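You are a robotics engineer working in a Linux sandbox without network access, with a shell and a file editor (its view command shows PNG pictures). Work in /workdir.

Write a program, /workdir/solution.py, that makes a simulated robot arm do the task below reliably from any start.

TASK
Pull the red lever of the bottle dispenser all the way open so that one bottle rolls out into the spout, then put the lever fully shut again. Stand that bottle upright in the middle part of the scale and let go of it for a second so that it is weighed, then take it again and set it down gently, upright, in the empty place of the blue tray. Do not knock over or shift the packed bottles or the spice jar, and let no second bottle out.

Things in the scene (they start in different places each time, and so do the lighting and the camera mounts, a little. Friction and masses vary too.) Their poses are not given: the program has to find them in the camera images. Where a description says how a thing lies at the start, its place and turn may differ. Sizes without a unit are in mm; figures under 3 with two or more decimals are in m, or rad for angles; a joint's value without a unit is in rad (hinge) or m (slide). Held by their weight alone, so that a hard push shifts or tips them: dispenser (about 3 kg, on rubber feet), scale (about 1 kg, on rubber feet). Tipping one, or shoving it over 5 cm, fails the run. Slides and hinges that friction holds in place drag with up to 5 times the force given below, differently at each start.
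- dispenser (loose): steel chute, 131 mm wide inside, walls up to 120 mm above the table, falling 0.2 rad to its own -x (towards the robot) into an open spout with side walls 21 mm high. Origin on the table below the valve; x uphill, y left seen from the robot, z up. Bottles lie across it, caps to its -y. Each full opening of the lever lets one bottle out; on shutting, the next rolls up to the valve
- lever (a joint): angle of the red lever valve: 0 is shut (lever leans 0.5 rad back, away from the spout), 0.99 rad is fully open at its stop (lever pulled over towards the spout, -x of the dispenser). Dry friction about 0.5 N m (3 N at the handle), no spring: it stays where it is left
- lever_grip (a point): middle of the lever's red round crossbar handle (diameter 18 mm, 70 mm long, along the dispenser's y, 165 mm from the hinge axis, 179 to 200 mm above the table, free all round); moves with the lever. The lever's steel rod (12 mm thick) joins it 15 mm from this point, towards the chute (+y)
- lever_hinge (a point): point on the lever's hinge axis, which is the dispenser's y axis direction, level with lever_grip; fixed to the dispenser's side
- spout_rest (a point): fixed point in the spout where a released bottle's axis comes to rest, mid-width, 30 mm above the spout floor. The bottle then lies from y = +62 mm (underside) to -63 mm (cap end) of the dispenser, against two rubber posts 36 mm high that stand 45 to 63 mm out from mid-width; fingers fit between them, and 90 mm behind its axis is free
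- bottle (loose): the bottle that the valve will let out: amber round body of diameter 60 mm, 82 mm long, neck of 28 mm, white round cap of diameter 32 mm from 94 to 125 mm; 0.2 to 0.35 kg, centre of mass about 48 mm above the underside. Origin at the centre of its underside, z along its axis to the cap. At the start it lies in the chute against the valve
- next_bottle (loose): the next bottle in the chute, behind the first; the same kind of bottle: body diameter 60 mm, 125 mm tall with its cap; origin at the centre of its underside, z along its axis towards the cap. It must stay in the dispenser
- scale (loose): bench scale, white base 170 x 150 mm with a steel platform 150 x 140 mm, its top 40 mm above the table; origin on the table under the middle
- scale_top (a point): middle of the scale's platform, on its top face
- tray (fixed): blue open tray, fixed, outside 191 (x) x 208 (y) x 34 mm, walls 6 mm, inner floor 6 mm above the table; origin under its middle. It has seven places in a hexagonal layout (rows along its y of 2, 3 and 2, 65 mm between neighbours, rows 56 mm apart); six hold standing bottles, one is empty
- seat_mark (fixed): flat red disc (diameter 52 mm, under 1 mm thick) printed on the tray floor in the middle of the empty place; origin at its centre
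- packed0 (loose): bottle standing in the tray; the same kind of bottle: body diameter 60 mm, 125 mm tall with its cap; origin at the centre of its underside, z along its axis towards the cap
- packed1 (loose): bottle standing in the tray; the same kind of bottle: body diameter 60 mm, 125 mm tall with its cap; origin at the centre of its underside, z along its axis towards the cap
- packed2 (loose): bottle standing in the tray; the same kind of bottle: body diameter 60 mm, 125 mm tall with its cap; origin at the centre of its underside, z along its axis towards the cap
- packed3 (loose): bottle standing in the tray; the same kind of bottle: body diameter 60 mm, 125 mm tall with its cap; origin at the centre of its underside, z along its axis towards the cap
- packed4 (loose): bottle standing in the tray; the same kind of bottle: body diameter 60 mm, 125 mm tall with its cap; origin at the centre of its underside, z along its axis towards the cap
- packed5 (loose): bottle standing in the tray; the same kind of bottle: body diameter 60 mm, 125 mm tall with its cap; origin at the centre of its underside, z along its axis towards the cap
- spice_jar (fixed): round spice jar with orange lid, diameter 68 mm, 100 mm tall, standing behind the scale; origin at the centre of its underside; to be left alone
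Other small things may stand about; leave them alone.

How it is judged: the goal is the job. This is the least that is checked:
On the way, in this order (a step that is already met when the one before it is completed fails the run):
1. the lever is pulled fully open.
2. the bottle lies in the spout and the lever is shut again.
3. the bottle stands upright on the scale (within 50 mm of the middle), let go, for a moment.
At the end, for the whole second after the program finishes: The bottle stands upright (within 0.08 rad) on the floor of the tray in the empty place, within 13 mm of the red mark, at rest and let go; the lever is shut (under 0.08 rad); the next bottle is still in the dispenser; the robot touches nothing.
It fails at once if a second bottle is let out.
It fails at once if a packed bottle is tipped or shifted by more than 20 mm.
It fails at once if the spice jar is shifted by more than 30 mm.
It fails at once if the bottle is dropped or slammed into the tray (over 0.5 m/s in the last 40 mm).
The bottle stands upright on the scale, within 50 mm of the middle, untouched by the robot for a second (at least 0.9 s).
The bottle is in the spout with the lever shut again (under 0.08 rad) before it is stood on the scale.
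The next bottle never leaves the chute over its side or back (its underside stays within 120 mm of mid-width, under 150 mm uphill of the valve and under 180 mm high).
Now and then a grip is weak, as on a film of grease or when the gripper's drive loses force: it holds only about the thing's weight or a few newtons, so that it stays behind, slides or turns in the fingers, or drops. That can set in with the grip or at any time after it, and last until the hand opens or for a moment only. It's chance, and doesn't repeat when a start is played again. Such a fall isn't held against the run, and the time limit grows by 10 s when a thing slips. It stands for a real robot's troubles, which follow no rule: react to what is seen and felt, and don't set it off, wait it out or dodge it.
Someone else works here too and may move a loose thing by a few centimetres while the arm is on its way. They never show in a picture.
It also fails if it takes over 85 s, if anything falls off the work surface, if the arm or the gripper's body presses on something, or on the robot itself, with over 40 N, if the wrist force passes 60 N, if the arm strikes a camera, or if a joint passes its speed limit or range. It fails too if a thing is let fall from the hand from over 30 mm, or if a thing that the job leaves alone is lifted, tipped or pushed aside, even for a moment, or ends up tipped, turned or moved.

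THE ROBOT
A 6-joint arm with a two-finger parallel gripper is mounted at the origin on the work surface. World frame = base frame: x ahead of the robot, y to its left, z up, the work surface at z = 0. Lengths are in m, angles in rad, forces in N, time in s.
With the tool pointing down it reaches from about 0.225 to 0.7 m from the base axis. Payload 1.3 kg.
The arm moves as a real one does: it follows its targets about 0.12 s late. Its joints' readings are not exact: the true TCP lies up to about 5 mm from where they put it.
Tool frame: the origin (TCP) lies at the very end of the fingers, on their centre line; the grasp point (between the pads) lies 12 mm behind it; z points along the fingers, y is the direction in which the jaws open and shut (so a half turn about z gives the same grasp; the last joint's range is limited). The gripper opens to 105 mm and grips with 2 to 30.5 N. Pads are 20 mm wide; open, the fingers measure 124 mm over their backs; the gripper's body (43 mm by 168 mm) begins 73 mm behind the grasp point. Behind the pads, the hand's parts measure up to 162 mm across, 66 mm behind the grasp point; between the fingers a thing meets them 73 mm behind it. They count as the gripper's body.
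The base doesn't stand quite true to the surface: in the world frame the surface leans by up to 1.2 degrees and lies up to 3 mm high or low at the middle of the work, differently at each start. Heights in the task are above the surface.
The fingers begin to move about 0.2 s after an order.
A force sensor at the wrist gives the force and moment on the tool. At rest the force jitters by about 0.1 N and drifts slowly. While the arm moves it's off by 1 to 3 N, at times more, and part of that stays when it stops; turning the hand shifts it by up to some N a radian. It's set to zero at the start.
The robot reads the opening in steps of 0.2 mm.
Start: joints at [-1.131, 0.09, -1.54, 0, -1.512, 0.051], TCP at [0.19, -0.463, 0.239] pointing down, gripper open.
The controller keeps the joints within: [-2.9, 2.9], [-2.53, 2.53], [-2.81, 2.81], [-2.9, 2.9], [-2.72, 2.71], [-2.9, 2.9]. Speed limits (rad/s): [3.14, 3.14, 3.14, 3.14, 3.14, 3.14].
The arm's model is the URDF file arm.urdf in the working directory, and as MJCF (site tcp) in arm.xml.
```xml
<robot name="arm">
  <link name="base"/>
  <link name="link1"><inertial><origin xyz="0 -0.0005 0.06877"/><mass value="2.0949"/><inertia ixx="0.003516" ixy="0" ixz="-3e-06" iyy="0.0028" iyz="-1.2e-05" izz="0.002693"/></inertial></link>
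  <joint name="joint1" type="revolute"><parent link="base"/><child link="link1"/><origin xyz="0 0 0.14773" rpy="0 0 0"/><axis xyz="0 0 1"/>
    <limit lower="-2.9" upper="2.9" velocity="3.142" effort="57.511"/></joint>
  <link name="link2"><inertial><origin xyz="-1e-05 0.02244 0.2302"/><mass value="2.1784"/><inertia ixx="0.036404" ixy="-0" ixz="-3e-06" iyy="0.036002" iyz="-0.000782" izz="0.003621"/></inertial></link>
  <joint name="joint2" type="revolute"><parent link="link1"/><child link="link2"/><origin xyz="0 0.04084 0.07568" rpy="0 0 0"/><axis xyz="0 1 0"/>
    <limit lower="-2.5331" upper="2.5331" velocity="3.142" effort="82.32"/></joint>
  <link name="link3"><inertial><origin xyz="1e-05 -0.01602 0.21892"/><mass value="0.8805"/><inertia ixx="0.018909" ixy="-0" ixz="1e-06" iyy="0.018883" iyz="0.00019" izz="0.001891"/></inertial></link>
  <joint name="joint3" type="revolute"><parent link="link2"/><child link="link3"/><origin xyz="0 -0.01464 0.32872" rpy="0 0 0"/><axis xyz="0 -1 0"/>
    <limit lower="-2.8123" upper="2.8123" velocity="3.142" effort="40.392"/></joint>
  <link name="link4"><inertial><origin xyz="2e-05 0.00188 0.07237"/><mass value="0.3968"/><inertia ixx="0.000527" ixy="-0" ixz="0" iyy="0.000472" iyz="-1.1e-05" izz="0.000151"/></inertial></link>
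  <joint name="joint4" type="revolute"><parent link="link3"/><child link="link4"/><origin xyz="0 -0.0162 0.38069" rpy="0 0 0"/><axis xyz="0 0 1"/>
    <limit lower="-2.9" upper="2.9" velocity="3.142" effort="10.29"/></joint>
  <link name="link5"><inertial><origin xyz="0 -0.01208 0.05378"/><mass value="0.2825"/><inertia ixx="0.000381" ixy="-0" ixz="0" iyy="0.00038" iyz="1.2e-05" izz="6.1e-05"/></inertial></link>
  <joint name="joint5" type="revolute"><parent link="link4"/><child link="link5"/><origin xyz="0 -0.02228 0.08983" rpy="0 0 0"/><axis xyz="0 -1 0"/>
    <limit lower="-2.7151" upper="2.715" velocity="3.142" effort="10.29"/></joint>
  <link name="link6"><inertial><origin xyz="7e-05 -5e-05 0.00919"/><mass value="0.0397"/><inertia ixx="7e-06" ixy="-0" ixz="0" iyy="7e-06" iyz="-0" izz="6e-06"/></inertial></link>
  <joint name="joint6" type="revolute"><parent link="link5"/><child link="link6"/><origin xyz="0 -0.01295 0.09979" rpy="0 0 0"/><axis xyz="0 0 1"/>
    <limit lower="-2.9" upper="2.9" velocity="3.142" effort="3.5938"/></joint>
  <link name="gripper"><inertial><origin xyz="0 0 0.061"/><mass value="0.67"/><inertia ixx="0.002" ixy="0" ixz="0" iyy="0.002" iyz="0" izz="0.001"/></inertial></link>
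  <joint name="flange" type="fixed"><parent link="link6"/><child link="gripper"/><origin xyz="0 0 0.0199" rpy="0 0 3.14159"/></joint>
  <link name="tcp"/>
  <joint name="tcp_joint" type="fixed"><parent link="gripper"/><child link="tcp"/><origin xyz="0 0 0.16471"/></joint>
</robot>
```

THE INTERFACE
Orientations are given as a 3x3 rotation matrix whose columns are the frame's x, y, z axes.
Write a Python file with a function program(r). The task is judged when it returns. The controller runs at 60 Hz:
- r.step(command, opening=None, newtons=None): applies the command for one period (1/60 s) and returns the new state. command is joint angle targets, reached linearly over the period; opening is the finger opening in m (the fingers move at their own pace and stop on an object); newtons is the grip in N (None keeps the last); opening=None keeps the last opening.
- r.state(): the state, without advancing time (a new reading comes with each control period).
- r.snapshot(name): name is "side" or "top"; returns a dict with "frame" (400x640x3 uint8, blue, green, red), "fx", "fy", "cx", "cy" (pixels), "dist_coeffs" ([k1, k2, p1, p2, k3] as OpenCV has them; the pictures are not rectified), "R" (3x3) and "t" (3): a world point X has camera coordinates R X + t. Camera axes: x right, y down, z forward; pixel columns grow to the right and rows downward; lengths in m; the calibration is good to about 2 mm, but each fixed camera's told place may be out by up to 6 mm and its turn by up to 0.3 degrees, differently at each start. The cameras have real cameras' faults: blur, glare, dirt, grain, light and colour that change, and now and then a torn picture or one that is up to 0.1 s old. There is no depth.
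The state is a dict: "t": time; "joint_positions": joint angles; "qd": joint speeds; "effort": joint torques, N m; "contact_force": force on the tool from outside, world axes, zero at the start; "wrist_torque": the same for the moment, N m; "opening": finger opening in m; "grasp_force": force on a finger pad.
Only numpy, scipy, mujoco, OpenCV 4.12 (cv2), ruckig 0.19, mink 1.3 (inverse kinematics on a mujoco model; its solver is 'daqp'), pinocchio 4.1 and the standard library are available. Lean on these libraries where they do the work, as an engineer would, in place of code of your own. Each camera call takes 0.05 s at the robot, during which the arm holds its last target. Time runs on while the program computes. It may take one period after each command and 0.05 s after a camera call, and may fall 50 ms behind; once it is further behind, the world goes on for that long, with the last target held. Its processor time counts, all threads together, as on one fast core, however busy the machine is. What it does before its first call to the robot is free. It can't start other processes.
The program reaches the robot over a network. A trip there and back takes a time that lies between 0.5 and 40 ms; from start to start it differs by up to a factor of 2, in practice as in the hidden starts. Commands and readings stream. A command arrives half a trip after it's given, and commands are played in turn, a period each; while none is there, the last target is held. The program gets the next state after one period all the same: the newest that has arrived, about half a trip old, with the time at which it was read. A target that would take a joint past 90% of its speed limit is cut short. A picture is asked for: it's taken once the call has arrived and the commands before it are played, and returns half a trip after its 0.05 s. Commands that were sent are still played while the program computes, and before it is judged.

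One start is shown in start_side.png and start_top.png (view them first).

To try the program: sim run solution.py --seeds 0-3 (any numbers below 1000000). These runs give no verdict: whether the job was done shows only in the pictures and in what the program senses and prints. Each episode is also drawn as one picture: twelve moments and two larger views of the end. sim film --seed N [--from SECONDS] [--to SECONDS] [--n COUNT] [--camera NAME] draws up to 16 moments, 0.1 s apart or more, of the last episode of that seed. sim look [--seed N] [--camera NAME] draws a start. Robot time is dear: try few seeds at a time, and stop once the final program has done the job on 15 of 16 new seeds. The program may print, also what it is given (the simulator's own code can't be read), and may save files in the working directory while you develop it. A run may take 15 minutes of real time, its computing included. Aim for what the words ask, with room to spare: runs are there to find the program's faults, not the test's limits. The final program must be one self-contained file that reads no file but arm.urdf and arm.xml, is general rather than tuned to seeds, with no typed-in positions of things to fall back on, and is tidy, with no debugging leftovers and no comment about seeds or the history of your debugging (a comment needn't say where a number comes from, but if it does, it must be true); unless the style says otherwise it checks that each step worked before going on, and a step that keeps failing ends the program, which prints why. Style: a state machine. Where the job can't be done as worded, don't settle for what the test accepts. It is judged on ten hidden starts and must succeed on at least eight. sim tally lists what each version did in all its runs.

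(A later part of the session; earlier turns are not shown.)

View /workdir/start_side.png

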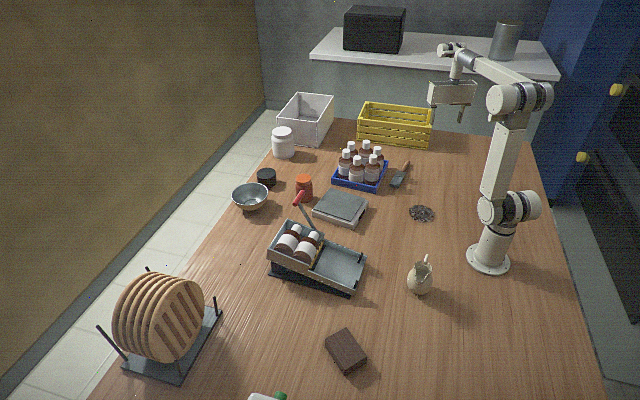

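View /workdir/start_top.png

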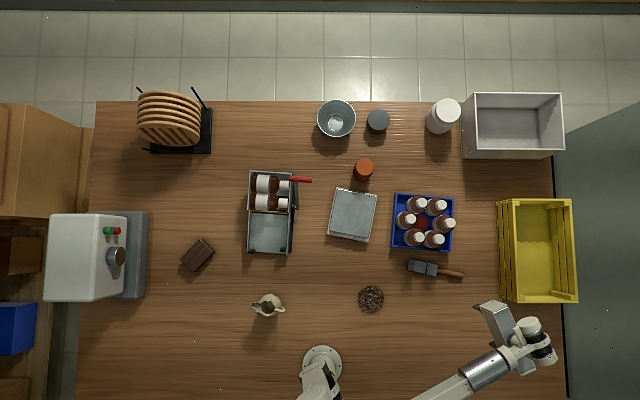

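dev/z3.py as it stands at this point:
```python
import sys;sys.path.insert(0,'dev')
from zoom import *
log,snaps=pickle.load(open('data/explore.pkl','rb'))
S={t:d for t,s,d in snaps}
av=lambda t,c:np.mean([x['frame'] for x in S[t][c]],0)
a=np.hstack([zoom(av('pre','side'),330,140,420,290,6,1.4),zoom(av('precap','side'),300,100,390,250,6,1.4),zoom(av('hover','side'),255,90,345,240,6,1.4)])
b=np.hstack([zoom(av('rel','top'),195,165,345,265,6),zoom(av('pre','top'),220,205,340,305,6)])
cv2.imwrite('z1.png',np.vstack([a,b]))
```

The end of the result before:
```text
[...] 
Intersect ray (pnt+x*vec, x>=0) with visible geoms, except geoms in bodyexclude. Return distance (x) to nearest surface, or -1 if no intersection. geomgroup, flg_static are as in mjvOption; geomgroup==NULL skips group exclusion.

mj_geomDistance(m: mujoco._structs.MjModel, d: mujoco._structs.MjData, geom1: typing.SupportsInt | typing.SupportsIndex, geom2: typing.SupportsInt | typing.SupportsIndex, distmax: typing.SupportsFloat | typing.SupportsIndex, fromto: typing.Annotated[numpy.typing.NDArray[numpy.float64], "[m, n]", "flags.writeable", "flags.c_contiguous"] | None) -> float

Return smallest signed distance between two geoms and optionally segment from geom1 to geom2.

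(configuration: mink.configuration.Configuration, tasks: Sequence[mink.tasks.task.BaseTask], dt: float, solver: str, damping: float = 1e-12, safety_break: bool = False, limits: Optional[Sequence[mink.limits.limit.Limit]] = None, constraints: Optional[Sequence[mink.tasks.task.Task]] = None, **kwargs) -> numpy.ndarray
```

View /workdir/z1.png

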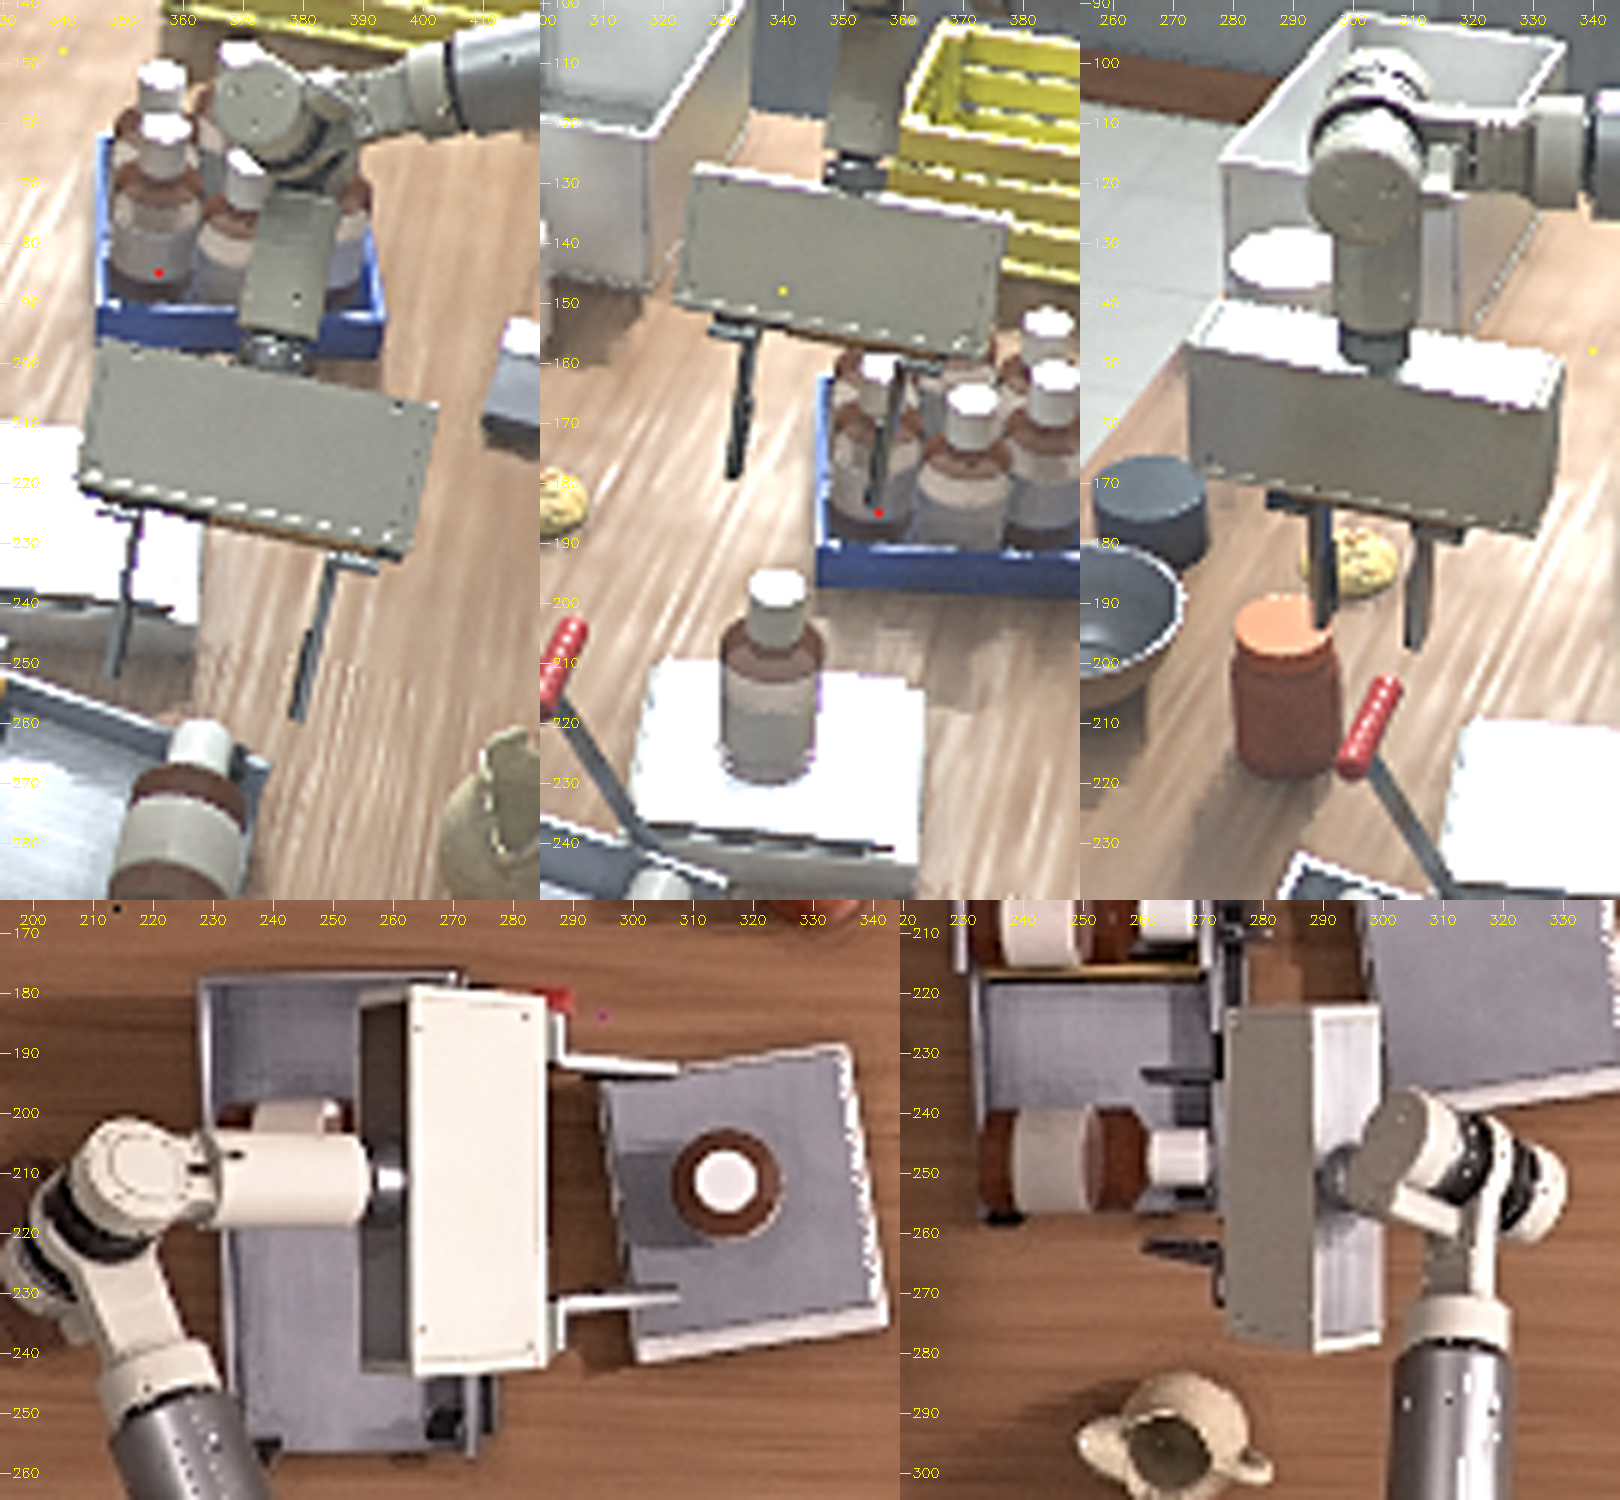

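```bash
cd /workdir; cat > dev/p1_scene.py <<'E'
"""Let one bottle out of the dispenser, weigh it and pack it into the tray.

Scene   a MuJoCo model of the arm and the things: what hides what, what is in the way.
Vision  fits the model's edges to both cameras; the hand serves as calibration mark.
Arm     plans with mink, times its paths with ruckig and guards them by force.
Job     the state machine.

Poses are 4x4 matrices; lengths are in m.
"""
import itertools

import cv2
import mink
import mujoco
import numpy as np
from ruckig import InputParameter, Ruckig, Trajectory
from scipy.interpolate import PchipInterpolator
from scipy.spatial.transform import Rotation, Slerp

cv2.setNumThreads(1)

DT = 1 / 60
X, Y, Z = np.eye(3)

# The hand.
GRASP_DEPTH = 0.012
FULL_GRIP = 30.0

# The bottle, along its axis from the underside.
BODY_RADIUS, CAP_RADIUS = 0.030, 0.016
MASS_CENTRE, CAP_MIDDLE, BOTTLE_LENGTH = 0.048, 0.111, 0.125

# The dispenser, in its own frame.
SLOPE = 0.2
HINGE = np.array([0.0, -0.107, 0.035])
LEVER_LENGTH, LEVER_LEAN, LEVER_OPEN = 0.165, 0.5, 0.99
HANDLE_DIAMETER = 0.018
AT_VALVE, BEHIND_FIRST, IN_SPOUT = 0.014, 0.074, -0.125     # bottle axes, along the chute

# The scale and the tray, in their own frames.
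SCALE_TOP, TRAY_FLOOR, TRAY_RIM = 0.040, 0.006, 0.034
PLACES = [np.array([row * 0.0563, column * 0.065, TRAY_FLOOR])
          for row, columns in ((-1, (-0.5, 0.5)), (0, (-1, 0, 1)), (1, (-0.5, 0.5)))
          for column in columns]
PACKED = [f"packed{i}" for i in range(6)]


class Failure(Exception):
    """The job cannot go on; the message says why."""


# ---------------------------------------------------------------- geometry

def unit(v):
    return v / np.linalg.norm(v, axis=-1, keepdims=True)


def pose(position=(0, 0, 0), turn=(0, 0, 0)):
    """The pose with the given position and rotation vector."""
    T = np.eye(4)
    T[:3, :3] = Rotation.from_rotvec(np.array(turn, float)).as_matrix()
    T[:3, 3] = position
    return T


def frame(position, z, y):
    """The pose whose z axis is z and whose y axis is as near to y as can be."""
    T = pose(position)
    x = unit(np.cross(y, z))
    T[:3, :3] = np.column_stack([x, np.cross(unit(z), x), unit(z)])
    return T


def apply(T, points):
    return np.asarray(points) @ T[:3, :3].T + T[:3, 3]


def shifted(T, offset):
    return pose(offset) @ T


def apart(A, B):
    return np.linalg.norm(A[:3, 3] - B[:3, 3])


CHUTE = pose((0, 0, HINGE[2]), -SLOPE * Y)


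def in_chute(along):
    """The pose, in the dispenser's frame, of a bottle that lies across the chute."""
    return CHUTE @ pose((along, 0.062, 0.043), np.pi / 2 * X)


def lever_frame(angle):
    """The lever's pose in the dispenser's frame; its z axis runs from hinge to handle."""
    return pose(HINGE, (LEVER_LEAN - angle) * Y)


# ---------------------------------------------------------------- scene model

def box(x, y, z, within=np.eye(4), marked=True):
    """A box given by its ranges in mm. The edges of marked shapes are sought in pictures."""
    ranges = np.array([x, y, z]) / 1000
    return (mujoco.mjtGeom.mjGEOM_BOX, np.ptp(ranges, axis=1) / 2,
            within @ pose(ranges.mean(axis=1)), marked)


def rod(start, end, radius, within=np.eye(4), marked=True):
    """A cylinder given by its ends and radius in mm."""
    start, end = np.array(start) / 1000, np.array(end) / 1000
    size = [radius / 1000, np.linalg.norm(end - start) / 2, 0]
    return (mujoco.mjtGeom.mjGEOM_CYLINDER, size,
            within @ frame((start + end) / 2, end - start, X), marked)


def drum(bottom, top, radius, **options):
    return rod((0, 0, bottom), (0, 0, top), radius, **options)


def bottle_shapes(within=np.eye(4)):
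    return [drum(0, 82, 30, within=within), drum(18, 60, 30.3, within=within),
            drum(82, 94, 18, within=within, marked=False), drum(94, 125, 16, within=within)]


LINK_SHAPES = {
    "link1": [drum(-148, 120, 55, marked=False)],
    "link2": [rod((0, 20, -40), (0, 20, 370), 55, marked=False)],
    "link3": [rod((0, -16, -40), (0, -16, 385), 30, marked=False)],
    "link4": [drum(0, 70, 27, marked=False), rod((0, -62, 90), (0, 42, 90), 30, marked=False)],
    "link5": [rod((0, -13, 0), (0, -13, 120), 24, marked=False)],
    "gripper": [box((-21.5, 21.5), (-84, 84), (5, 79.7)),
                box((-12, 12), (-81, 81), (79.7, 87), marked=False)],
}
FINGER = box((-10, 10), (-4, 4), (87, 164.7), marked=False)

THING_SHAPES = {
    "table": [box((-300, 1200), (-1000, 1000), (-50, 0), marked=False)],
    "dispenser": [box((-165, 120), (-66, 66), (9, 13), CHUTE),
                  box((116, 120), (-66, 66), (9, 55), CHUTE),
                  box((-14, 120), (66, 71), (9, 55), CHUTE),
                  box((-14, 120), (-71, -66), (9, 55), CHUTE),
                  box((-165, -14), (66, 71), (9, 34), CHUTE),
                  box((-165, -14), (-71, -66), (9, 34), CHUTE),
                  box((-163, -155), (45, 63), (13, 49), CHUTE),
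                  box((-149, -141), (-63, -45), (13, 49), CHUTE),
                  box((-160, 105), (-75, 75), (0, 6), marked=False)],
    "lever": [rod((0, -35, 165), (0, 35, 165), 9), rod((0, 15, 0), (0, 15, 160), 6)],
    "scale": [box((-92, 78), (-75, 75), (2, 32)), box((-75, 75), (-70, 70), (34, 40))],
    "tray": [box((-95.5, 95.5), (-104, 104), (0, 6), marked=False),
             box((-95.5, 95.5), (98, 104), (0, 34)), box((-95.5, 95.5), (-104, -98), (0, 34)),
             box((89.5, 95.5), (-104, 104), (0, 34)), box((-95.5, -89.5), (-104, 104), (0, 34))],
    "jar": [drum(0, 86, 34), drum(86, 100, 31)],
    **{name: bottle_shapes() for name in ["bottle", "next_bottle"] + PACKED},
}
NOWHERE = pose((0, 0, -2))


class Scene:
    """What is believed about the world."""

    def __init__(self):
        spec = mujoco.MjSpec.from_file("arm.xml")
        for name, shapes in LINK_SHAPES.items():
            self._add(spec.body(name), shapes)
        self._add(spec.body("gripper"), [FINGER, FINGER])
        for name, shapes in THING_SHAPES.items():
            self._add(spec.worldbody.add_body(name=name, mocap=True), shapes)
        self.model = spec.compile()
        self.data = mujoco.MjData(self.model)
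        self.poses = {}
        for name in THING_SHAPES:
            self.put(name, NOWHERE)
        self.put("table", pose())

    @staticmethod
    def _add(body, shapes):
        for kind, size, T, marked in shapes:
            body.add_geom(type=kind, size=size, pos=T[:3, 3], group=int(marked),
                          quat=Rotation.from_matrix(T[:3, :3]).as_quat(scalar_first=True))

    def __getitem__(self, name):
        return self.poses[name]

    def geoms(self, *names):
        ids = [self.model.body(name).id for name in names]
        return np.flatnonzero(np.isin(self.model.geom_bodyid, ids))

    def put(self, name, T):
        self.poses[name] = T
        body = self.model.body(name).mocapid[0]
        self.data.mocap_pos[body] = T[:3, 3]
        mujoco.mju_mat2Quat(self.data.mocap_quat[body], T[:3, :3].ravel())
        mujoco.mj_kinematics(self.model, self.data)

    def put_arm(self, q, opening):
        self.data.qpos[:] = q
        self.model.geom_pos[self.geoms("gripper")[-2:], 1] = np.array([1, -1]) * (opening / 2 + 0.004)
        mujoco.mj_kinematics(self.model, self.data)
        site = self.data.site("tcp")
        self.poses["gripper"] = T = np.eye(4)
        T[:3, :3], T[:3, 3] = site.xmat.reshape(3, 3), site.xpos

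    def ranges(self, origin, directions):
        """How far each ray runs before it meets something."""
        mujoco.mj_comPos(self.model, self.data)
        hit, distance = np.zeros(len(directions), np.int32), np.zeros(len(directions))
        mujoco.mj_multiRay(self.model, self.data, origin, directions.ravel(), None, True, -1,
                           hit, distance, None, len(directions), 5.0)
        return np.where(hit < 0, np.inf, distance)

    def in_sight(self, eye, points):
        rays = points - eye
        return self.ranges(eye, unit(rays)) > np.linalg.norm(rays, axis=1) - 0.002

    def outline(self, names, eye, spacing):
        """Points and tangents of the edges of the named things that can be seen from eye."""
        points, tangents = [], []

        def line(start, end):
            count = int(np.linalg.norm(end - start) / spacing + 0.5)
            points.append(start + np.outer(np.arange(count) + 0.5, end - start) / max(count, 1))
            tangents.append(np.tile(unit(end - start), (count, 1)))

        for geom in self.geoms(*names):
            if not self.model.geom_group[geom]:
                continue
            centre, size = self.data.geom_xpos[geom], self.model.geom_size[geom]
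            axes = self.data.geom_xmat[geom].reshape(3, 3).T
            if self.model.geom_type[geom] == mujoco.mjtGeom.mjGEOM_BOX:
                half = axes * size[:, None]
                for k, i, j in itertools.product(range(3), (-1, 1), (-1, 1)):
                    middle = centre + i * half[k - 1] + j * half[k - 2]
                    line(middle - half[k], middle + half[k])
            else:
                half = axes[2] * size[1]
                flank = size[0] * unit(np.cross(axes[2], eye - centre))
                angles = np.linspace(0, 2 * np.pi, int(2 * np.pi * size[0] / spacing), False)
                spokes = np.outer(np.cos(angles), axes[0]) + np.outer(np.sin(angles), axes[1])
                for sign in (-1, 1):
                    line(centre + sign * flank - half, centre + sign * flank + half)
                    points.append(centre + sign * half + size[0] * spokes)
                    tangents.append(np.cross(axes[2], spokes))
        points, tangents = np.concatenate(points), np.concatenate(tangents)
        seen = self.in_sight(eye, points)
        return points[seen], tangents[seen]

    def gap(self, movers, obstacles, enough):
        """The least distance between two sets of geoms, up to `enough`."""
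        at, reach = self.data.geom_xpos, self.model.geom_rbound
        bound = (np.linalg.norm(at[movers, None] - at[obstacles], axis=2)
                 - reach[movers, None] - reach[obstacles])
        return min((mujoco.mj_geomDistance(self.model, self.data, movers[i], obstacles[j], enough, None)
                    for i, j in zip(*np.nonzero(bound < enough))), default=enough)


E
cat > dev/p2_view.py <<'E'
# ---------------------------------------------------------------- vision

def sample(image, pixels):
    """The image's values at sub-pixel places, shape (poses, points, 2)."""
    return np.concatenate([cv2.remap(image, part, None, cv2.INTER_LINEAR)
                           for part in np.array_split(pixels, len(pixels) // 30000 + 1)])


class View:
    """One camera's picture, with its edge strengths at two levels of detail."""

    def __init__(self, shots, correction):
        shot = shots[0]
        self.R = np.array(shot["R"])
        self.eye = -self.R.T @ np.array(shot["t"]) + correction
        self.focus = np.array([shot["fx"], shot["fy"]], np.float32)
        self.centre = np.array([shot["cx"], shot["cy"]], np.float32)
        self.distortion = [float(k) for k in shot["dist_coeffs"]]
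        picture = np.mean([s["frame"] for s in shots], axis=0, dtype=np.float32)
        self.image = cv2.GaussianBlur(np.sqrt(picture + 10), None, 0.6)
        gx, gy = (cv2.Scharr(self.image, -1, *order, scale=1 / 32) for order in ((1, 0), (0, 1)))
        total = np.ones((1, 3), np.float32)
        tensor = cv2.merge([cv2.transform(a * b, total) for a, b in ((gx, gx), (gx, gy), (gy, gy))])
        self.tensor = {False: tensor, True: cv2.GaussianBlur(tensor, None, 1.0)}

    def pixels(self, points):
        camera = (points.astype(np.float32) - self.eye.astype(np.float32)) @ self.R.T.astype(np.float32)
        x, y = camera[..., 0] / camera[..., 2], camera[..., 1] / camera[..., 2]
        k1, k2, p1, p2, k3 = self.distortion
        r2 = x * x + y * y
        radial = 1 + r2 * (k1 + r2 * (k2 + r2 * k3)) + 2 * (p1 * y + p2 * x)
        return np.stack([x * radial + p2 * r2, y * radial + p1 * r2], -1) * self.focus + self.centre

    def edge_strength(self, points, tangents, coarse):
        """For each point, from 0 to 1, how clearly an edge runs along its tangent."""
        pixels = self.pixels(points)
        along = self.pixels(points + 0.004 * tangents) - pixels
        u, v = along[..., 0], along[..., 1]
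        xx, xy, yy = np.moveaxis(sample(self.tensor[coarse], pixels), -1, 0)
        across = (xx * v * v - 2 * xy * u * v + yy * u * u) / (u * u + v * v + 0.05)
        strength = np.sqrt(np.maximum(1.5 * across - 0.5 * (xx + yy), 0))
        return strength / (strength + 1.5)


def grid(*axes):
    """All combinations of offsets; each axis is (reach, step)."""
    values = [np.arange(-round(reach / step), round(reach / step) + 1) * step for reach, step in axes]
    return np.stack(np.meshgrid(*values, indexing="ij"), -1).reshape(-1, len(axes))


class Fit:
    """Scores small rigid motions of some things against the pictures.

    A motion is a weighted sum of `freedoms`, each a shift and a turn about `pivot`.
    """

    def __init__(self, scene, views, names, freedoms, pivot, spacing=0.006):
        self.freedoms, self.pivot = np.array(freedoms), pivot
        self.outlines = [(view, *scene.outline(names, view.eye, spacing)) for view in views]
        self.count = sum(len(points) for _, points, _ in self.outlines)

    def motion(self, weights):
        twist = weights @ self.freedoms
        return pose(self.pivot + twist[:3], twist[3:]) @ pose(-self.pivot)

    def scores(self, weights, coarse=False, most=10000):
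        twists = weights @ self.freedoms
        turns = Rotation.from_rotvec(twists[:, 3:]).as_matrix().transpose(0, 2, 1)
        strengths = [np.zeros((len(weights), 1))]
        for view, points, tangents in self.outlines:
            if len(points):
                some = slice(None, None, len(points) // most + 1)
                moved = (points[some] - self.pivot) @ turns + (self.pivot + twists[:, None, :3])
                strengths.append(view.edge_strength(moved, tangents[some] @ turns, coarse))
        return np.concatenate(strengths, axis=1).mean(axis=1)

    def climb(self, weights, steps, halvings=4):
        """Pattern search from `weights`; returns the best weights and their score."""
        stencil = grid(*[(step, step) for step in steps])
        stencil = stencil[np.count_nonzero(stencil, axis=1) <= 2]
        for _ in range(halvings):
            for _ in range(4):
                scores = self.scores(weights + stencil)
                step = stencil[scores.argmax()]
                weights = weights + step
                if not step.any():
                    break
            stencil = stencil / 2
        return weights, scores.max()

    def search(self, axes, starts=3):
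        """The best motion within the (reach, step) given for each freedom, and its score."""
        steps = np.array([step for _, step in axes])
        tried = grid(*axes)
        scores = self.scores(tried, coarse=True, most=100)
        found = []
        for _ in range(starts):
            if np.isfinite(scores.max()):
                start = tried[scores.argmax()]
                scores[(np.abs(tried - start) < 1.5 * steps).all(axis=1)] = -np.inf
                found.append(self.climb(start, steps / 2, halvings=2))
        weights, score = self.climb(max(found, key=lambda f: f[1])[0], steps / 8, halvings=3)
        return self.motion(weights), score


def slide(direction):
    return np.r_[direction, 0, 0, 0]


def spin(axis):
    return np.r_[0, 0, 0, axis]


E
cat > dev/common.py <<'E'
import pickle,time,sys
exec(open('/workdir/dev/p1_scene.py').read()); exec(open('/workdir/dev/p2_view.py').read())
def overlay(scene,view,raw,names,f=5,box_=None,pad=15,gain=1.2,allg=False):
    g=scene.model.geom_group.copy()
    if allg: scene.model.geom_group[:]=1
    P,_=scene.outline(names,view.eye,.004); scene.model.geom_group[:]=g
    px=view.pixels(P)
    if box_ is None: 
        x0,y0=np.maximum(px.min(0)-pad,0).astype(int);x1,y1=(px.max(0)+pad).astype(int)
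    else: x0,y0,x1,y1=box_
    raw=cv2.copyMakeBorder(raw,0,200,0,200,0)
    z=cv2.resize(np.clip(raw[y0:y1,x0:x1]*gain,0,255).astype(np.uint8),None,fx=f,fy=f,interpolation=cv2.INTER_CUBIC)
    for u,v in px: cv2.circle(z,(int(((u-x0+.5)*f-.5)*8),int(((v-y0+.5)*f-.5)*8)),6,(0,255,0),-1,cv2.LINE_AA,3)
    return z
def tile(ims,c):
    h=max(i.shape[0] for i in ims);w=max(i.shape[1] for i in ims)
    ims=[cv2.copyMakeBorder(i,0,h-i.shape[0],0,w-i.shape[1],0) for i in ims]; ims+=[ims[0]*0]*(-len(ims)%c)
    return np.vstack([np.hstack(ims[j:j+c]) for j in range(0,len(ims),c)])
E
cat > dev/t1.py <<'E'
exec(open('dev/common.py').read())
log,snaps=pickle.load(open('data/explore.pkl','rb'))
sc=Scene();ims=[]
for tag,s,d in snaps:
    sc.put_arm(s['joint_positions'],s['opening']);out=[]
    for c in('top','side'):
        t=time.process_time();v=View(d[c],np.zeros(3));t1=time.process_time()
        F=Fit(sc,[v],['gripper'],[slide(v.R[0]),slide(v.R[1])],sc['gripper'][:3,3],.004)
        M,score=F.search([(.018,.003)]*2); out.append((np.round(v.R[:2]@M[:3,3]*1000,1),round(score,2),F.count,round(t1-t,3),round(time.process_time()-t1,3)))
        v.eye-=M[:3,3]
        if tag in('hover','pre','rel','precap'): ims.append(overlay(sc,v,d[c][0]['frame'],['gripper','link4','link5'],f=4,allg=True))
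    print(tag,*out)
cv2.imwrite('z1.png',tile(ims,4))
E
python3 dev/t1.py
```

View /workdir/z1.png

```text
start (array([2.3, 0.3]), np.float64(0.5), 142, 0.015, 0.012) (array([-1.5, -2.9]), np.float64(0.43), 203, 0.012, 0.011)
a (array([ 1.8, -0.8]), np.float64(0.48), 74, 0.009, 0.009) (array([-2.4, -1.9]), np.float64(0.49), 174, 0.009, 0.012)
hover (array([-1.5, -2.3]), np.float64(0.61), 155, 0.01, 0.01) (array([-2.5, -0.8]), np.float64(0.51), 203, 0.009, 0.012)
at (array([-2.2, -2.5]), np.float64(0.6), 155, 0.01, 0.011) (array([-2.5, -0.7]), np.float64(0.52), 203, 0.009, 0.012)
open (array([-2.3, -2.3]), np.float64(0.61), 152, 0.009, 0.01) (array([-1.5, -0.2]), np.float64(0.52), 173, 0.009, 0.011)
shut (array([-1.7, -2.7]), np.float64(0.61), 155, 0.009, 0.011) (array([-2.1, -0.7]), np.float64(0.5), 203, 0.009, 0.012)
pre (array([ 2.9, -2.2]), np.float64(0.51), 199, 0.009, 0.013) (array([ 0.1, -1. ]), np.float64(0.4), 145, 0.009, 0.01)
grip (array([ 2.7, -2. ]), np.float64(0.54), 197, 0.01, 0.012) (array([-1.1,  0.1]), np.float64(0.44), 126, 0.009, 0.009)
lift (array([ 2.1, -0.6]), np.float64(0.53), 198, 0.01, 0.012) (array([ 0.5, -1.3]), np.float64(0.4), 144, 0.009, 0.011)
upr (array([-5.8, -2. ]), np.float64(0.63), 174, 0.009, 0.012) (array([-0.7,  5.8]), np.float64(0.3), 107, 0.01, 0.009)
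set (array([-7.8, -1.9]), np.float64(0.65), 174, 0.01, 0.011) (array([-1.4,  5.7]), np.float64(0.41), 105, 0.009, 0.009)
rel (array([-5.5, -1.5]), np.float64(0.67), 174, 0.009, 0.011) (array([-1.7,  4. ]), np.float64(0.34), 107, 0.009, 0.01)
precap (array([ 3.5, -2. ]), np.float64(0.44), 123, 0.009, 0.01) (array([-0.8, -2.2]), np.float64(0.41), 216, 0.009, 0.01)
cap (array([ 2.2, -3.2]), np.float64(0.46), 121, 0.009, 0.01) (array([-1.4, -0.8]), np.float64(0.41), 216, 0.009, 0.011)
caplift (array([ 2.9, -2. ]), np.float64(0.46), 123, 0.009, 0.01) (array([-1.3,  1.9]), np.float64(0.38), 216, 0.009, 0.012)
over (array([ 3.9, -0.2]), np.float64(0.52), 125, 0.009, 0.009) (array([-1.6, -2.3]), np.float64(0.34), 145, 0.01, 0.011)
overv (array([ 1.9, -0.4]), np.float64(0.5), 74, 0.009, 0.008) (array([-1. , -1.9]), np.float64(0.5), 174, 0.009, 0.012)
```

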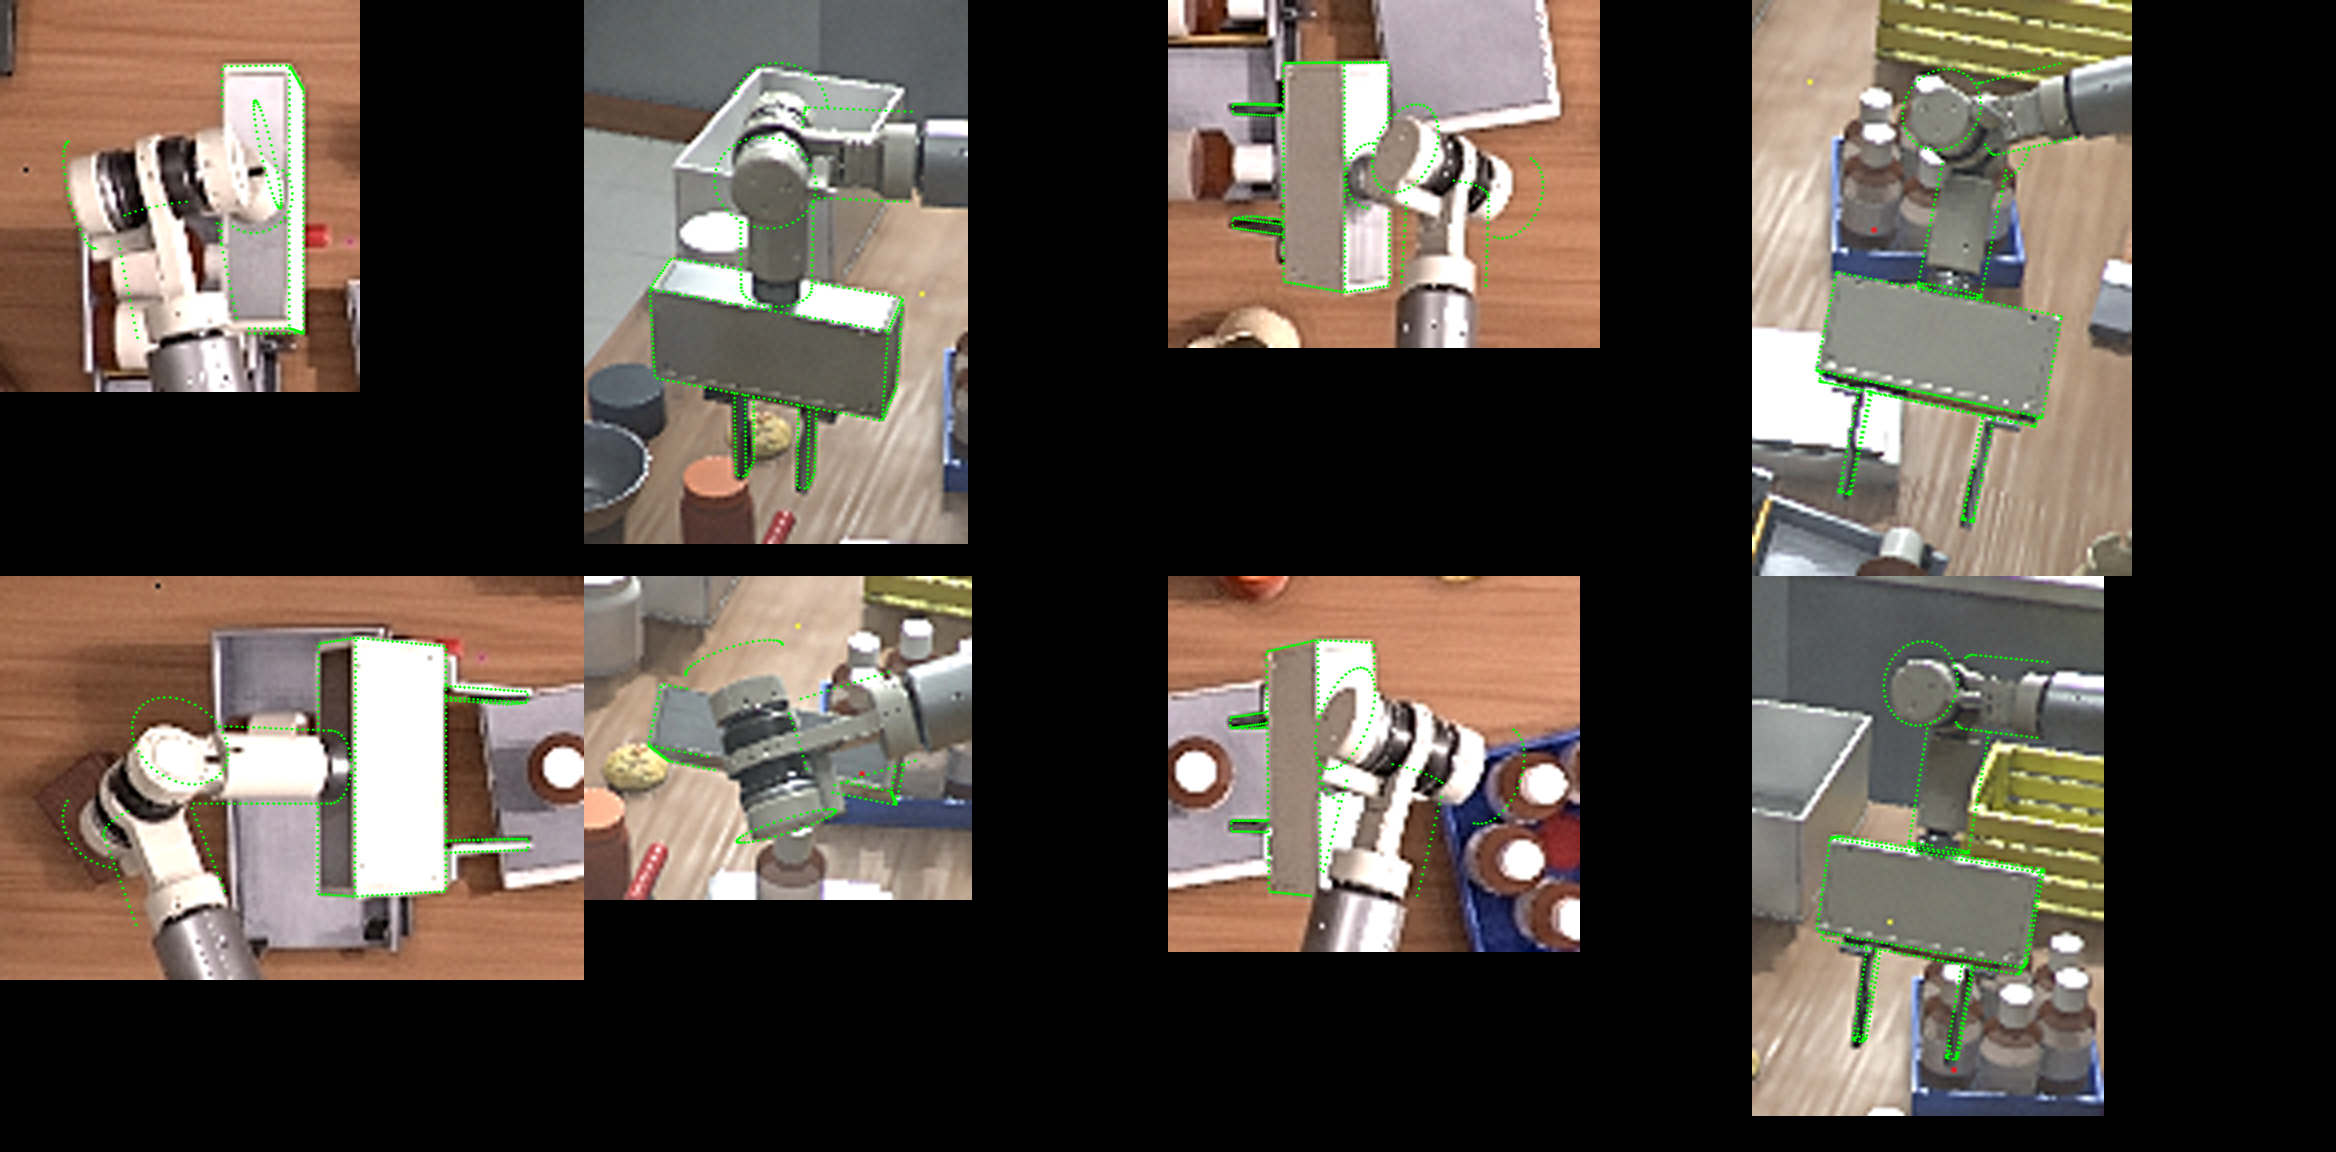

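```bash
cd /workdir; cat > dev/t2.py <<'E'
exec(open('dev/common.py').read())
from scipy.optimize import minimize
log,snaps=pickle.load(open('data/explore.pkl','rb'))
V=[(tag,s,[View(d[c],np.zeros(3)) for c in('top','side')]) for tag,s,d in snaps]
def run(p,show=False):
    LINK_SHAPES['gripper'][0]=box((-p[0],p[0]),(-p[1],p[1]),(p[2],p[3]))
    LINK_SHAPES['gripper'][1]=box((-12, 12), (-81, 81), (p[3], 87), marked=False)
    sc=Scene();tot=0;O=[]
    for tag,s,vs in V:
        sc.put_arm(s['joint_positions'],s['opening']);out=[]
        for v in vs:
            F=Fit(sc,[v],['gripper'],[slide(v.R[0]),slide(v.R[1])],sc['gripper'][:3,3],.004)
            M,score=F.search([(.009,.003)]*2,1);tot+=score;out+=list(v.R[:2]@M[:3,3]*1000)
        O.append(out)
        if show: print(tag,np.round(out,1))
    return tot/len(V)/2,np.std(O,0)
b=[21.5,84,0,75]
for k,vals in enumerate(([20,21,21.5,22,23],[82,83,84,85,86],[-4,-2,-1,0,1,2,4],[70,72,74,76,78,80])):
    for x in vals:
        p=list(b);p[k]=x;r=run(p);print(p,round(r[0],4),np.round(r[1],2))
run(b,True)
E
python3 dev/t2.py
```

```text
[20, 84, 0, 75] 0.4886 [1.15 0.67 0.83 1.82]
[21, 84, 0, 75] 0.49 [1.17 0.74 0.78 1.74]
[21.5, 84, 0, 75] 0.4888 [1.26 0.71 0.83 1.67]
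[22, 84, 0, 75] 0.4877 [1.47 0.85 0.79 1.65]
[23, 84, 0, 75] 0.479 [1.94 0.86 0.9  1.4 ]
[21.5, 82, 0, 75] 0.4744 [1.39 0.97 0.81 1.7 ]
[21.5, 83, 0, 75] 0.4847 [1.27 0.65 0.8  1.68]
[21.5, 84, 0, 75] 0.4888 [1.26 0.71 0.83 1.67]
[21.5, 85, 0, 75] 0.4871 [1.34 0.93 1.17 1.76]
[21.5, 86, 0, 75] 0.478 [1.3  1.88 2.   1.77]
[21.5, 84, -4, 75] 0.4726 [0.98 0.78 1.09 1.41]
[21.5, 84, -2, 75] 0.4827 [0.99 0.76 0.93 1.73]
[21.5, 84, -1, 75] 0.4847 [1.07 0.75 0.88 1.87]
[21.5, 84, 0, 75] 0.4888 [1.26 0.71 0.83 1.67]
[21.5, 84, 1, 75] 0.4921 [1.62 0.71 0.89 1.67]
[21.5, 84, 2, 75] 0.4958 [1.86 0.73 0.89 1.5 ]
[21.5, 84, 4, 75] 0.4949 [2.63 0.76 0.71 1.75]
[21.5, 84, 0, 70] 0.4939 [0.95 0.58 0.8  1.08]
[21.5, 84, 0, 72] 0.4967 [0.91 0.65 0.89 0.97]
[21.5, 84, 0, 74] 0.4926 [1.19 0.68 0.95 1.29]
[21.5, 84, 0, 76] 0.4857 [1.47 0.84 0.69 1.99]
[21.5, 84, 0, 78] 0.4783 [1.88 0.85 0.76 1.55]
[21.5, 84, 0, 80] 0.4686 [2.21 0.85 0.77 1.41]
start [ 0.2 -0.9 -2.5  1.8]
a [ 0.5 -0.7 -3.1  2.7]
hover [-0.8 -1.1 -2.7  3.4]
at [-1.6 -2.2 -2.3  3.4]
open [-1.7 -1.9 -1.9  3.3]
shut [-1.  -1.7 -2.1  3.3]
pre [ 0.  -2.6 -0.8  3.7]
grip [-0.3 -2.4 -2.1  4.9]
lift [-0.8 -0.7 -0.6  3.5]
upr [-2.  -1.7 -0.3  6.2]
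set [-3.8 -1.7 -0.8  6. ]
rel [-1.9 -1.3 -0.7  4.8]
precap [ 1.1 -1.8 -1.   8.3]
cap [ 0.1 -2.  -2.   3.9]
caplift [ 0.8 -0.7 -2.2  6.6]
over [ 0.6 -0.3 -2.4  2.4]
overv [ 0.7 -0.2 -2.   2.7]
```

```bash
cd /workdir; sed -i '/^b=\[/,$d' dev/t2.py; cat >> dev/t2.py <<'E'
for a in (1,2,3,4,5):
    for z in (68,69,70,71,72,73):
        p=[21,84,a,z];r=run(p);print(p,round(r[0],4),np.round(r[1],2))
run([21,84,2.5,71],True)
E
python3 dev/t2.py
```

```text
[21, 84, 1, 68] 0.477 [0.83 0.63 1.01 1.15]
[21, 84, 1, 69] 0.4851 [0.79 0.56 0.98 1.09]
[21, 84, 1, 70] 0.491 [1.06 0.58 0.93 1.17]
[21, 84, 1, 71] 0.4943 [1.14 0.55 0.84 1.16]
[21, 84, 1, 72] 0.4954 [1.18 0.71 0.77 1.11]
[21, 84, 1, 73] 0.4965 [1.25 0.73 0.86 1.19]
[21, 84, 2, 68] 0.4671 [0.9  0.61 0.96 1.3 ]
[21, 84, 2, 69] 0.4763 [0.91 0.66 0.96 1.18]
[21, 84, 2, 70] 0.4846 [0.94 0.61 0.91 1.17]
[21, 84, 2, 71] 0.4903 [1.08 0.63 0.81 1.22]
[21, 84, 2, 72] 0.4938 [1.47 0.61 0.79 1.32]
[21, 84, 2, 73] 0.4951 [1.61 0.72 0.82 1.29]
[21, 84, 3, 68] 0.4576 [1.   0.6  0.91 2.61]
[21, 84, 3, 69] 0.4667 [1.   0.68 0.83 1.28]
[21, 84, 3, 70] 0.4759 [1.16 0.67 0.86 1.23]
[21, 84, 3, 71] 0.4843 [1.35 0.62 0.86 1.25]
[21, 84, 3, 72] 0.4903 [1.74 0.62 0.78 1.39]
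[21, 84, 3, 73] 0.4936 [1.9  0.66 0.77 1.53]
[21, 84, 4, 68] 0.4503 [1.36 0.67 0.96 2.86]
[21, 84, 4, 69] 0.4569 [1.06 0.69 0.87 2.62]
[21, 84, 4, 70] 0.4659 [1.34 0.67 0.84 1.46]
[21, 84, 4, 71] 0.4754 [1.51 0.67 0.88 1.43]
[21, 84, 4, 72] 0.4837 [1.75 0.64 0.89 1.49]
[21, 84, 4, 73] 0.4896 [1.88 0.66 0.75 1.59]
[21, 84, 5, 68] 0.4438 [1.64 0.72 0.89 2.86]
[21, 84, 5, 69] 0.4501 [1.45 0.69 0.86 2.91]
[21, 84, 5, 70] 0.4578 [1.66 0.66 1.02 2.55]
[21, 84, 5, 71] 0.4656 [1.68 0.68 0.79 1.62]
[21, 84, 5, 72] 0.4744 [1.75 0.72 0.84 1.64]
[21, 84, 5, 73] 0.4828 [2.14 0.71 0.92 1.75]
start [ 0.  -0.6 -1.3  3.4]
a [ 2.  -1.1 -3.6  2.5]
hover [-0.8 -1.9 -3.3  3. ]
at [-1.1 -2.3 -2.8  3.4]
open [-1.3 -2.4 -1.9  3.5]
shut [-0.5 -2.1 -2.   3.4]
pre [-0.5 -2.5 -0.9  4.9]
grip [-0.2 -2.3 -1.6  5.8]
lift [-0.3 -0.7 -0.7  4.5]
upr [-2.  -1.1 -0.5  6.5]
set [-2.  -2.2 -0.9  6.4]
rel [-2.3 -1.4 -1.1  4.8]
precap [ 0.8 -1.8 -2.   5.6]
cap [ 0.8 -2.3 -3.3  5.9]
caplift [-0.2 -1.2 -1.8  4.2]
over [ 0.5 -1.1 -2.8  3.9]
overv [ 1.4 -0.6 -2.8  2.9]
```

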